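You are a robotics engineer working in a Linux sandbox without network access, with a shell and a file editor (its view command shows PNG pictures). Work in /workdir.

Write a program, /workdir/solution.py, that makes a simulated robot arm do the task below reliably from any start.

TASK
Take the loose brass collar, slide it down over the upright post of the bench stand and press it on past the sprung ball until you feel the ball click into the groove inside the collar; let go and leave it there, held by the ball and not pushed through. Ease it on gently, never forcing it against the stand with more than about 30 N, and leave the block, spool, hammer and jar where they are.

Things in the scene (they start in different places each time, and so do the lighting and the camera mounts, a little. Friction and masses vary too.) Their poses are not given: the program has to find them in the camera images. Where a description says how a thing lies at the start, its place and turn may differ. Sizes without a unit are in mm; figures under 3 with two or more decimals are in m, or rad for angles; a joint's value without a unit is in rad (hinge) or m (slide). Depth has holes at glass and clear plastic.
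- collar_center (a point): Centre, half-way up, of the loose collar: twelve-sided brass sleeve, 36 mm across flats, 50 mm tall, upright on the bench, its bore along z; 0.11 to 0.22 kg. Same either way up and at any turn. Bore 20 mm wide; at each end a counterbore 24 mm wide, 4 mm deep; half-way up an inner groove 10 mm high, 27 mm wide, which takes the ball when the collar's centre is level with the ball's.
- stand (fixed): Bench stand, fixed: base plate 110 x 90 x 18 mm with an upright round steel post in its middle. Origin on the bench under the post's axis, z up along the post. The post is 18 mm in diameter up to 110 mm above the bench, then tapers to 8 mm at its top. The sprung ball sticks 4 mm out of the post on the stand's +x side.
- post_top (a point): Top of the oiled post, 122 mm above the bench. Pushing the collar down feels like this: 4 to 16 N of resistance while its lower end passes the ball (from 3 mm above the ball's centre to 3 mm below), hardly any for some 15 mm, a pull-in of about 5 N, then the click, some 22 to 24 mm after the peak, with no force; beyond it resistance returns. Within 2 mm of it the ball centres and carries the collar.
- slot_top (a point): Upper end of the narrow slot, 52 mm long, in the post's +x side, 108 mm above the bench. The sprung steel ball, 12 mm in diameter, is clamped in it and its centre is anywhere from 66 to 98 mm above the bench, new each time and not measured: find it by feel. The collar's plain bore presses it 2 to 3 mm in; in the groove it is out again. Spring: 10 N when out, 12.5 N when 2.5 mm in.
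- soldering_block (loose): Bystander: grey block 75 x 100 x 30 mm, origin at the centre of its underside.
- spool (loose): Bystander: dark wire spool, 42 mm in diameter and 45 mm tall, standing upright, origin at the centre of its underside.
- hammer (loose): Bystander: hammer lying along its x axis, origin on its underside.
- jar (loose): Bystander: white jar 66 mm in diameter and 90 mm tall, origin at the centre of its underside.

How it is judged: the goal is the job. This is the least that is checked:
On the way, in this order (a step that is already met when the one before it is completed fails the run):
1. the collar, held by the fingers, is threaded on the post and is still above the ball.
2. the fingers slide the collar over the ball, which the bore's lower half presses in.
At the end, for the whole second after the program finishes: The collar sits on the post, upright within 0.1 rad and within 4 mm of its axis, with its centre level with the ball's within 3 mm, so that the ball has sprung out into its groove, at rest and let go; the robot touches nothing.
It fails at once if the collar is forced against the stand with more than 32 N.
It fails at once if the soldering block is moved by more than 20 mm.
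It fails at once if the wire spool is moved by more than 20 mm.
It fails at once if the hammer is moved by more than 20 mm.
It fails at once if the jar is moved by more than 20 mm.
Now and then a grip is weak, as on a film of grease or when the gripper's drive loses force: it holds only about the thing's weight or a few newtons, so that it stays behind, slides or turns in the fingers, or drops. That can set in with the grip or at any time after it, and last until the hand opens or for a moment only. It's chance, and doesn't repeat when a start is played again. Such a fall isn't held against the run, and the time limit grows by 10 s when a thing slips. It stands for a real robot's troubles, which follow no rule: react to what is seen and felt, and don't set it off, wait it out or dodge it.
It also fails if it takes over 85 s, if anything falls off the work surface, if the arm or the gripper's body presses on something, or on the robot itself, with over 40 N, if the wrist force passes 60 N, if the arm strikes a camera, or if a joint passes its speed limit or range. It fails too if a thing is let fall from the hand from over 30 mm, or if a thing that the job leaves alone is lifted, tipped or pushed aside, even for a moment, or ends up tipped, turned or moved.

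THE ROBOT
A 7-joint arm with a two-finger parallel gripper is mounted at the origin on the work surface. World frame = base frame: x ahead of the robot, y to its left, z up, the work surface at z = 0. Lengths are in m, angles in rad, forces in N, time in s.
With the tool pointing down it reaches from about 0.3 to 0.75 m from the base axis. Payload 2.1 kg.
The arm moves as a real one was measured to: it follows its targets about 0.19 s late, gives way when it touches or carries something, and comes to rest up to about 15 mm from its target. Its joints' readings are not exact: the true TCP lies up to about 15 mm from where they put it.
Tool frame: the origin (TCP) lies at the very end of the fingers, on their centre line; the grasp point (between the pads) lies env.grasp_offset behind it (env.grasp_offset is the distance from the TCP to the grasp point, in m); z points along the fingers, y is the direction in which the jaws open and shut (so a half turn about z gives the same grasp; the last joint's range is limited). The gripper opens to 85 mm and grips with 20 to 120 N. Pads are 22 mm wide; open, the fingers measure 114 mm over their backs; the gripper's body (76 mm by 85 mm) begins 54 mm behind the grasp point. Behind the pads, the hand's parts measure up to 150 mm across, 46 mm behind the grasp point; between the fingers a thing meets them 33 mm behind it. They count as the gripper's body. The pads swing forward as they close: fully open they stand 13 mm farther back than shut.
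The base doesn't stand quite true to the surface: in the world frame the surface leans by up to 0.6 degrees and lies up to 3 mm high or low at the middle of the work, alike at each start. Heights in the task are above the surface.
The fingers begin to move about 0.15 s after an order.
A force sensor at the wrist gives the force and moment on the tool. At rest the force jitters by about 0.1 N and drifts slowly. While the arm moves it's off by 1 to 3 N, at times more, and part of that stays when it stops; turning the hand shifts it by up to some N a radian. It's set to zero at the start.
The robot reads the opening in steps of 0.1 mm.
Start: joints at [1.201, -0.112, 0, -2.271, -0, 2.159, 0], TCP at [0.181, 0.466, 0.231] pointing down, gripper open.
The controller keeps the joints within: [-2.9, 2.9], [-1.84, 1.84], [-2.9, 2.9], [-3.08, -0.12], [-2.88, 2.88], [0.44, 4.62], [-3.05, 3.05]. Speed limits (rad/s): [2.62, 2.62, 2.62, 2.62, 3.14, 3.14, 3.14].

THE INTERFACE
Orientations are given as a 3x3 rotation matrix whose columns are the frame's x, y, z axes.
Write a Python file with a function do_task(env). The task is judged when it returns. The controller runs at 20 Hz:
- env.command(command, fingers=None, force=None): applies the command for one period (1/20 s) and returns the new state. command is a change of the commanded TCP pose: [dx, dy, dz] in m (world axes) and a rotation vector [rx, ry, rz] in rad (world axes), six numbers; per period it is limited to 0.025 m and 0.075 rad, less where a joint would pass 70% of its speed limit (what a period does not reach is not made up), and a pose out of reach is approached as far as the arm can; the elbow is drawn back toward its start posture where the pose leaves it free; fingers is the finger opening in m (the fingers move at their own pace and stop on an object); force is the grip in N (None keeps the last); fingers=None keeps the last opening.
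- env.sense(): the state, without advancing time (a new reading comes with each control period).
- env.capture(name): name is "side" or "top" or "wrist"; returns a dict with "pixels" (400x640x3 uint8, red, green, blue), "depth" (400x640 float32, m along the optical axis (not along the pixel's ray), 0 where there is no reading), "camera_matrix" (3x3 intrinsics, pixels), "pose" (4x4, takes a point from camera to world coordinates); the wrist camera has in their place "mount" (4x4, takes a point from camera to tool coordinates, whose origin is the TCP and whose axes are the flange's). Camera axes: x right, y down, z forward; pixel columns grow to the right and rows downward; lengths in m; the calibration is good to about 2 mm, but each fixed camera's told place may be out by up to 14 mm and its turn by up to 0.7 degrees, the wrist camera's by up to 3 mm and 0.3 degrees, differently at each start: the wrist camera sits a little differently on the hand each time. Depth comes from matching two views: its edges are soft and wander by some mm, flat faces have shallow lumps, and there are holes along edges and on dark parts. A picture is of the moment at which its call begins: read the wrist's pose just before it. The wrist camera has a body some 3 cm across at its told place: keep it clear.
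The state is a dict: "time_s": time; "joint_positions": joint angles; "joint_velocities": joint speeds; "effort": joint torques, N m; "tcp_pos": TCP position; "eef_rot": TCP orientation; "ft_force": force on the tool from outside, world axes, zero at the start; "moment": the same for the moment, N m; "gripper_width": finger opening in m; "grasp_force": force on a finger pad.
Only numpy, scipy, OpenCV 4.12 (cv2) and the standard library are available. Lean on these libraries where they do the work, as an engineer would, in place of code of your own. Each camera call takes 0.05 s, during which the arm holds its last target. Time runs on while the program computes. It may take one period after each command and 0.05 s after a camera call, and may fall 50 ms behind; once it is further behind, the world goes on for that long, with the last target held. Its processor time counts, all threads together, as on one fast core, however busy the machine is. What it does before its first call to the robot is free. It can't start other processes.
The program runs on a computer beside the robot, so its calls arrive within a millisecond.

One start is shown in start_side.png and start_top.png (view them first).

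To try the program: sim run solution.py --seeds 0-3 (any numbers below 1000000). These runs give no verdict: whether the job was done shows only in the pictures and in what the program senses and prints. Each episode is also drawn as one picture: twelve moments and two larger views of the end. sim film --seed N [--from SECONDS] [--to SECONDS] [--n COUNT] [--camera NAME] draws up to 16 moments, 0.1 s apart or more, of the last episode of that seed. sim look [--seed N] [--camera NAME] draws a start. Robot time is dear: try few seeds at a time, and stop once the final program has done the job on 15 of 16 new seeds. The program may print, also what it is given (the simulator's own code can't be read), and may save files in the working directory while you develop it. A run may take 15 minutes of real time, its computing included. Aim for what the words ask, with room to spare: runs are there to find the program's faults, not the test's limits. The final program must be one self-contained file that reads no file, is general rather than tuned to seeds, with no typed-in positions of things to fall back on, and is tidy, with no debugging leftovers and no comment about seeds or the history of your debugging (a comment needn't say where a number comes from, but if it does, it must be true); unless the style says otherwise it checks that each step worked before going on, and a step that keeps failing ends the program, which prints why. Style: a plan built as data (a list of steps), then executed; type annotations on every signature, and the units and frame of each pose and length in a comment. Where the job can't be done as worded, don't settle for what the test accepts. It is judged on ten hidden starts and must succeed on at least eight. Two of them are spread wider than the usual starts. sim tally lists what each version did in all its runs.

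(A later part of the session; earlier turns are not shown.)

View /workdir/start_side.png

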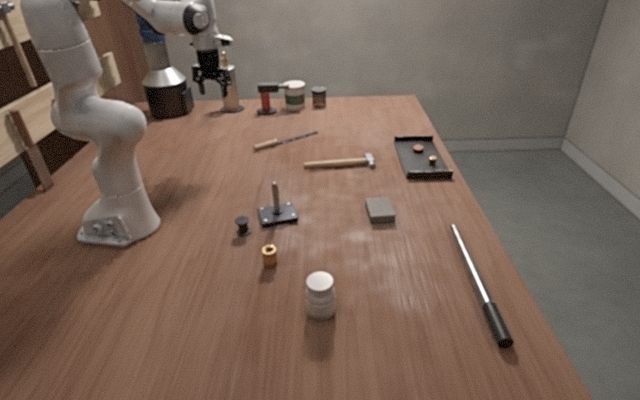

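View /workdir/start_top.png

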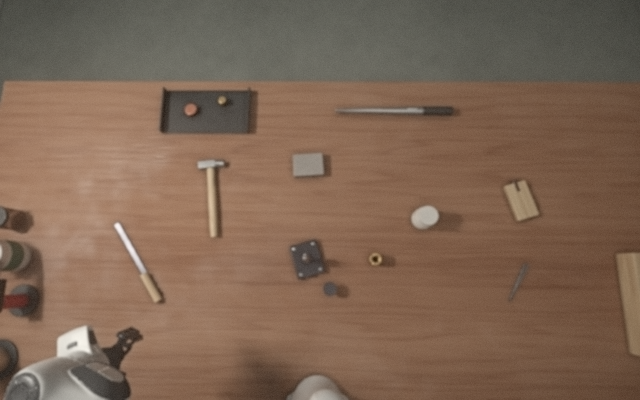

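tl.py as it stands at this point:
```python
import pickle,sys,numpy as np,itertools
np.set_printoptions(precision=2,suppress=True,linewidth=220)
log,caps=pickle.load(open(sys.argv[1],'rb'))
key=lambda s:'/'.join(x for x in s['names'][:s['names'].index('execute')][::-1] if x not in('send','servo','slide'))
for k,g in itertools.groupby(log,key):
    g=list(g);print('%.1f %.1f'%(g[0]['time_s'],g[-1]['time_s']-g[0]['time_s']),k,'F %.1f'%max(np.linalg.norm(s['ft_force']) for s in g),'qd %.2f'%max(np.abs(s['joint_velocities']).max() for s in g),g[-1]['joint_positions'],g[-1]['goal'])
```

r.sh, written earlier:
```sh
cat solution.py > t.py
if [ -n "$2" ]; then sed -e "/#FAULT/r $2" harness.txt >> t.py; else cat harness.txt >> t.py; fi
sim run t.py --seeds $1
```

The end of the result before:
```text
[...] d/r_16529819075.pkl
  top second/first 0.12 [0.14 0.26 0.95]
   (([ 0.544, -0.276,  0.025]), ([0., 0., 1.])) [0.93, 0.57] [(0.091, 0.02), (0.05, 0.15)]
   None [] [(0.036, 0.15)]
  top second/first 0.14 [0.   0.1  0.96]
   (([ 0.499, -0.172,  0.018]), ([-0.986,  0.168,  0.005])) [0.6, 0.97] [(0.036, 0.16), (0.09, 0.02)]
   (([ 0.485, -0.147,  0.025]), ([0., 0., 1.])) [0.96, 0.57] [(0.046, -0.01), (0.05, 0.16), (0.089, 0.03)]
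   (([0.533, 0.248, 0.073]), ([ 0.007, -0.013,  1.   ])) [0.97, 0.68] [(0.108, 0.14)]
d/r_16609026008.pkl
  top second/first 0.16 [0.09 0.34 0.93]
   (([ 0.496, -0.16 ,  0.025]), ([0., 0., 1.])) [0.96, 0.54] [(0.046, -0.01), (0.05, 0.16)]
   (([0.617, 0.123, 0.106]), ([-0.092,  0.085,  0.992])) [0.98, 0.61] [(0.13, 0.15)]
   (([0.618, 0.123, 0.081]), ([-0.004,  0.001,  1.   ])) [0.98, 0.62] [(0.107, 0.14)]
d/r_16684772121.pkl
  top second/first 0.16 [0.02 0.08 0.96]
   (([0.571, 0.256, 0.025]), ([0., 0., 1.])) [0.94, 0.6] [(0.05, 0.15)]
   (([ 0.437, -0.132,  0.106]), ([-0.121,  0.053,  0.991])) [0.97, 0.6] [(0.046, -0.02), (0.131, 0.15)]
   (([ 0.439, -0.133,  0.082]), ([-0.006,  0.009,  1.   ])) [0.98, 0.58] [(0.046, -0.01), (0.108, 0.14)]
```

```bash
cd /workdir; mk(){ cat > $1 <<E
def _fault(s,f,F,names,job):
    m=s.mem
    if 'over' in m: return f,F
    if 'n' not in m and ($2): m['n']=0
    if 'n' in m:
        m['n']+=1
        if f>0.05 or m['n']>$4: m['over']=1;return f,F
        return $3,F
    return f,F
E
}
mk fD "'aim' in names and job.post is not None" 0.045 8
mk fE "'thread' in names" 0.045 8
mk fF "'lift' in names" 0.039 999
mk fG "'test_hold' in names" 0.0375 999
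bash r.sh 13-14 fD | tee oA.txt;  bash r.sh 9 fE | tee oB.txt; bash r.sh 16 fF | tee oC.txt; bash r.sh 17 fG
```

```text
seed 13: ran (81.01 s, 0.41 s of it while the program computed)
  peaks (forces smoothed over 0.04 s; joint_speed as a share of its limit): {'wrist_N': 10.03, 'joint_speed': 0.6}
  printed:
    15.6 s, aim: the collar has left the fingers
    17.9 s, locate_collar: the wrist camera does not see the collar
    clicked 25.0 mm after a peak of 10.8 N, at 90.7 mm; it rests at 91.2 mm
    done at 79.6 s
    LOG /workdir/d/r_16933615015.pkl
seed 14: ran (45.86 s, 0.21 s of it while the program computed)
  peaks (forces smoothed over 0.04 s; joint_speed as a share of its limit): {'wrist_N': 11.13, 'joint_speed': 0.18}
  printed:
    15.6 s, aim: the collar has left the fingers
    clicked 25.1 mm after a peak of 11.7 N, at 66.1 mm; it rests at 66.7 mm
    done at 44.5 s
    LOG /workdir/d/r_16868073633.pkl
seed 13 drawn, picture: /workdir/pics/film_27_13.png
seed 14 drawn, picture: /workdir/pics/film_27_14.png
2 run
seed 9: ran (41.73 s, 0.23 s of it while the program computed)
  peaks (forces smoothed over 0.04 s; joint_speed as a share of its limit): {'wrist_N': 8.99, 'joint_speed': 0.36}
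  printed:
    17.4 s, thread: the collar slipped: it is -44.4 mm deep in the fingers and turned by 0.07 rad
    clicked 24.9 mm after a peak of 11.2 N, at 66.6 mm; it rests at 66.7 mm
    done at 40.3 s
    LOG /workdir/d/r_17059916923.pkl
seed 9 drawn, picture: /workdir/pics/film_28_9.png
1 run
seed 16: ran (41.12 s, 0.32 s of it while the program computed)
  peaks (forces smoothed over 0.04 s; joint_speed as a share of its limit): {'wrist_N': 9.15, 'joint_speed': 0.16}
  printed:
    10.4 s, lift: the collar slipped: it is 2.2 mm deep in the fingers and turned by 0.01 rad
    clicked 25.2 mm after a peak of 10.7 N, at 85.4 mm; it rests at 86.3 mm
    done at 39.7 s
    LOG /workdir/d/r_17145541117.pkl
seed 16 drawn, picture: /workdir/pics/film_29_16.png
1 run
seed 17: ran (49.62 s, 0.27 s of it while the program computed)
  peaks (forces smoothed over 0.04 s; joint_speed as a share of its limit): {'wrist_N': 11.85, 'joint_speed': 0.21}
  printed:
    25.4 s, test_hold: the collar slipped: it is 7.4 mm deep in the fingers and turned by 0.02 rad
    while putting the collar down: the collar slipped: it is -0.5 mm deep in the fingers and turned by 0.01 rad
    clicked 24.8 mm after a peak of 10.4 N, at 83.5 mm; it rests at 83.7 mm
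    done at 48.2 s
    LOG /workdir/d/r_17239074353.pkl
seed 17 drawn, picture: /workdir/pics/film_30_17.png
1 run
```

```bash
cd /workdir; python3 tl.py d/r_16933615015.pkl | cut -c1-150; python3 tl.py d/r_17239074353.pkl | cut -c1-80 | tail -32; python3 pl.py d/r_17239074353.pkl d/r_17059916923.pkl d/r_16933615015.pkl
```

View /workdir/m.png

View /workdir/pics/film_27_13.png

```text
0.2 3.7 locate_collar/move F 3.0 qd 0.39 [ 0.53  0.42 -0.16 -1.7   0.08  2.11 -0.06] [0.61 0.25 0.18]
4.0 4.4 grip/move F 2.1 qd 0.40 [ 0.42  0.59 -0.05 -1.84  0.01  2.45  0.  ] [0.61 0.23 0.03]
8.4 0.0 grip/hold F 1.1 qd 0.02 [ 0.42  0.59 -0.05 -1.85  0.01  2.45  0.  ] [0.61 0.23 0.03]
8.5 0.7 grip/close F 1.2 qd 0.01 [ 0.42  0.59 -0.05 -1.85  0.01  2.45  0.01] [0.61 0.23 0.03]
9.3 0.3 grip/close/set_fingers/hold F 1.6 qd 0.02 [ 0.42  0.59 -0.05 -1.85  0.    2.45  0.01] [0.61 0.23 0.03]
9.7 2.1 lift/move F 3.2 qd 0.34 [ 0.41  0.35 -0.04 -1.78 -0.01  2.16  0.01] [0.61 0.23 0.18]
11.9 3.6 aim/move F 3.8 qd 0.33 [-0.21  0.13 -0.19 -2.16  0.04  2.31 -0.03] [ 0.5  -0.21  0.17]
15.6 0.8 recover/open_and_rise/set_fingers/hold F 1.5 qd 0.27 [-0.26  0.09 -0.14 -2.22  0.02  2.32 -0.03] [ 0.5  -0.21  0.17]
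16.4 0.5 recover/open_and_rise/move F 1.9 qd 0.07 [-0.28  0.07 -0.12 -2.22  0.02  2.32 -0.03] [ 0.5  -0.21  0.18]
17.0 0.8 locate_collar/move F 2.0 qd 1.05 [-0.31  0.1  -0.08 -2.16 -0.01  2.29 -0.4 ] [ 0.52 -0.21  0.18]
18.0 3.3 survey/move F 4.0 qd 0.50 [ 0.76 -0.11  0.46 -2.26  0.03  2.14 -0.02] [0.18 0.47 0.23]
21.4 3.6 locate_collar/move F 3.4 qd 0.66 [-0.04  0.47 -0.16 -1.64  0.07  2.11 -1.3 ] [ 0.67 -0.12  0.18]
25.3 3.7 fetch_fallen/move F 2.4 qd 0.49 [-0.12  0.68 -0.07 -1.75  0.04  2.46 -0.86] [ 0.66 -0.13  0.01]
29.0 0.7 fetch_fallen/close F 0.8 qd 0.04 [-0.13  0.69 -0.06 -1.74  0.03  2.46 -0.85] [ 0.66 -0.13  0.01]
29.7 0.3 fetch_fallen/close/set_fingers/hold F 1.5 qd 0.04 [-0.13  0.69 -0.06 -1.74  0.02  2.46 -0.85] [ 0.66 -0.13  0.01]
30.1 1.6 fetch_fallen/move F 3.0 qd 0.38 [-0.14  0.43 -0.05 -1.67  0.    2.13 -0.85] [ 0.66 -0.13  0.18]
31.8 6.8 fetch_fallen/put_down/move F 3.6 qd 1.15 [ 0.29  0.28  0.01 -2.46 -0.09  2.75  1.49] [0.46 0.14 0.01]
38.6 0.5 fetch_fallen/set_fingers/hold F 2.0 qd 0.04 [ 0.3   0.29  0.   -2.46 -0.09  2.75  1.49] [0.46 0.14 0.01]
39.2 5.4 right_fallen/move F 2.9 qd 1.20 [-0.18  0.51  0.19 -2.15  0.69  2.14  0.56] [0.46 0.14 0.02]
44.6 0.7 right_fallen/close F 1.7 qd 0.02 [-0.19  0.51  0.2  -2.15  0.69  2.14  0.56] [0.46 0.14 0.02]
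45.4 0.4 right_fallen/close/set_fingers/hold F 2.2 qd 0.03 [-0.2   0.51  0.21 -2.15  0.68  2.15  0.56] [0.46 0.14 0.02]
45.8 3.8 right_fallen/move F 3.2 qd 1.79 [ 0.68  0.36 -0.04 -2.32 -1.03  2.17  2.59] [0.46 0.14 0.05]
49.6 1.7 right_fallen/put_down/move F 2.7 qd 0.09 [ 0.77  0.42 -0.14 -2.31 -1.04  2.24  2.61] [0.46 0.14 0.02]
51.4 0.5 right_fallen/open_and_rise/set_fingers/hold F 2.4 qd 0.05 [ 0.79  0.43 -0.17 -2.31 -1.04  2.24  2.61] [0.46 0.14 0.02]
52.0 2.0 right_fallen/open_and_rise/move F 2.9 qd 0.33 [ 0.83  0.05 -0.17 -2.35 -0.91  2.    2.33] [0.46 0.14 0.18]
54.1 2.2 right_fallen/locate_collar/move F 2.3 qd 1.89 [ 0.7  -0.12 -0.38 -2.41 -0.09  2.31  0.06] [0.46 0.14 0.18]
56.5 3.5 grip/move F 2.0 qd 0.47 [ 0.41  0.22 -0.12 -2.49  0.03  2.73 -0.01] [0.46 0.13 0.03]
60.1 0.0 grip/hold F 0.8 qd 0.04 [ 0.41  0.22 -0.12 -2.48  0.03  2.73 -0.01] [0.46 0.13 0.03]
60.2 0.7 grip/close F 0.8 qd 0.03 [ 0.39  0.23 -0.1  -2.48  0.01  2.73 -0.  ] [0.46 0.13 0.03]
60.9 0.3 grip/close/set_fingers/hold F 2.7 qd 0.03 [ 0.38  0.23 -0.09 -2.48  0.01  2.73  0.  ] [0.46 0.13 0.03]
61.4 2.5 lift/move F 3.0 qd 0.44 [ 0.34 -0.12 -0.05 -2.42 -0.02  2.32  0.02] [0.46 0.13 0.18]
63.9 4.8 aim/move F 3.8 qd 0.33 [-0.28  0.09 -0.12 -2.21 -0.02  2.33  0.02] [ 0.5  -0.22  0.17]
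68.8 0.2 aim/hold F 1.6 qd 0.04 [-0.29  0.09 -0.11 -2.21 -0.02  2.33  0.02] [ 0.5  -0.22  0.17]
69.1 2.0 thread F 2.0 qd 0.05 [-0.33  0.15 -0.07 -2.23 -0.03  2.39  0.02] [ 0.5  -0.22  0.13]
71.1 1.9 pass_ball F 9.9 qd 0.12 [-0.34  0.17 -0.05 -2.25 -0.03  2.45  0.03] [ 0.5  -0.22  0.11]
73.2 2.1 click_in F 3.8 qd 0.09 [-0.35  0.23 -0.04 -2.23 -0.03  2.47  0.03] [ 0.5  -0.22  0.09]
75.4 0.8 test_hold F 4.9 qd 0.04 [-0.35  0.22 -0.04 -2.23 -0.03  2.47  0.03] [ 0.5  -0.22  0.11]
76.3 1.0 test_hold/<genexpr> F 4.4 qd 0.04 [-0.36  0.22 -0.04 -2.25 -0.03  2.5   0.03] [ 0.5  -0.22  0.09]
77.5 0.5 let_go/open_and_rise/set_fingers/hold F 1.4 qd 0.02 [-0.36  0.22 -0.03 -2.25 -0.03  2.5   0.03] [ 0.5  -0.22  0.09]
78.1 1.2 let_go/open_and_rise/move F 2.1 qd 0.36 [-0.36  0.07 -0.03 -2.2  -0.03  2.32  0.03] [ 0.51 -0.21  0.18]
79.3 0.2 inspect/hold F 1.1 qd 0.07 [-0.36  0.07 -0.03 -2.2  -0.03  2.3   0.03] [ 0.51 -0.21  0.18]
0.2 4.1 locate_collar/move F 4.7 qd 0.54 [ 0.04  0.33 -0.29 -1.85  0.11  2.17 -0
4.5 4.3 grip/move F 2.4 qd 0.35 [-0.19  0.58 -0.07 -1.86  0.03  2.46 -0.01] [ 0.
8.8 0.0 grip/hold F 0.7 qd 0.02 [-0.19  0.57 -0.07 -1.87  0.03  2.46 -0.01] [ 0.
8.9 0.7 grip/close F 0.9 qd 0.02 [-0.2   0.57 -0.06 -1.87  0.02  2.46 -0.  ] [ 0
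9.7 0.3 grip/close/set_fingers/hold F 1.6 qd 0.02 [-0.2   0.57 -0.05 -1.87  0.02
10.1 2.2 lift/move F 3.3 qd 0.34 [-0.21  0.34 -0.04 -1.8  -0.    2.16  0.01] [ 0
12.3 5.1 aim/move F 3.3 qd 0.42 [ 0.17  0.35  0.05 -1.83 -0.05  2.21  0.05] [0.6
17.5 0.1 aim/hold F 1.7 qd 0.03 [ 0.18  0.36  0.05 -1.83 -0.05  2.21  0.05] [0.6
17.8 1.9 thread F 1.9 qd 0.04 [ 0.19  0.4   0.03 -1.84 -0.05  2.25  0.04] [0.63 
19.6 2.2 pass_ball F 9.5 qd 0.15 [ 0.21  0.42  0.02 -1.87 -0.05  2.32  0.04] [0.
22.0 2.2 click_in F 3.2 qd 0.07 [ 0.21  0.47  0.01 -1.86 -0.04  2.34  0.04] [0.6
24.4 0.9 test_hold F 2.1 qd 0.04 [ 0.21  0.46  0.01 -1.85 -0.04  2.34  0.04] [0.
25.4 1.2 recover/unload F 0.8 qd 0.02 [ 0.21  0.44  0.01 -1.85 -0.04  2.34  0.04
26.6 0.8 recover/<genexpr> F 0.8 qd 0.03 [ 0.21  0.45  0.01 -1.85 -0.04  2.34  0
27.6 0.4 recover/open_and_rise/set_fingers/hold F 1.8 qd 0.03 [ 0.21  0.45  0.01
28.1 1.1 recover/open_and_rise/move F 1.8 qd 0.30 [ 0.21  0.35  0.01 -1.8  -0.04
29.2 0.7 locate_collar/move F 1.3 qd 0.55 [ 0.23  0.35 -0.   -1.8  -0.02  2.17  
30.1 3.7 grip/move F 2.5 qd 0.38 [ 0.23  0.47 -0.01 -1.87 -0.02  2.36  0.02] [0.
33.9 0.0 grip/hold F 0.9 qd 0.01 [ 0.23  0.47 -0.01 -1.87 -0.02  2.36  0.02] [0.
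34.0 0.7 grip/close F 1.8 qd 0.01 [ 0.23  0.47 -0.01 -1.87 -0.02  2.36  0.02] [0
34.7 0.3 grip/close/set_fingers/hold F 0.9 qd 0.02 [ 0.23  0.46 -0.01 -1.87 -0.0
35.1 2.8 draw_up F 12.2 qd 0.15 [ 0.23  0.39 -0.01 -1.85 -0.02  2.27  0.02] [0.6
38.0 0.5 draw_up/hold F 1.8 qd 0.04 [ 0.23  0.38 -0.01 -1.85 -0.02  2.26  0.02] 
38.6 1.1 thread F 3.1 qd 0.05 [ 0.23  0.39 -0.01 -1.86 -0.02  2.27  0.02] [0.63 
39.9 2.2 pass_ball F 9.0 qd 0.11 [ 0.23  0.42 -0.01 -1.88 -0.02  2.34  0.02] [0.
42.1 1.9 click_in F 5.5 qd 0.09 [ 0.23  0.47 -0.01 -1.86 -0.02  2.35  0.02] [0.6
44.1 0.8 test_hold F 4.2 qd 0.04 [ 0.23  0.46 -0.01 -1.87 -0.02  2.35  0.02] [0.
45.0 1.0 test_hold/<genexpr> F 5.6 qd 0.05 [ 0.23  0.46 -0.01 -1.88 -0.02  2.37 
46.1 0.5 let_go/open_and_rise/set_fingers/hold F 1.0 qd 0.01 [ 0.23  0.46 -0.01 
46.7 1.2 let_go/open_and_rise/move F 1.9 qd 0.33 [ 0.23  0.33 -0.01 -1.83 -0.02 
48.0 0.2 inspect/hold F 1.1 qd 0.05 [ 0.23  0.33 -0.01 -1.83 -0.02  2.19  0.02]
```

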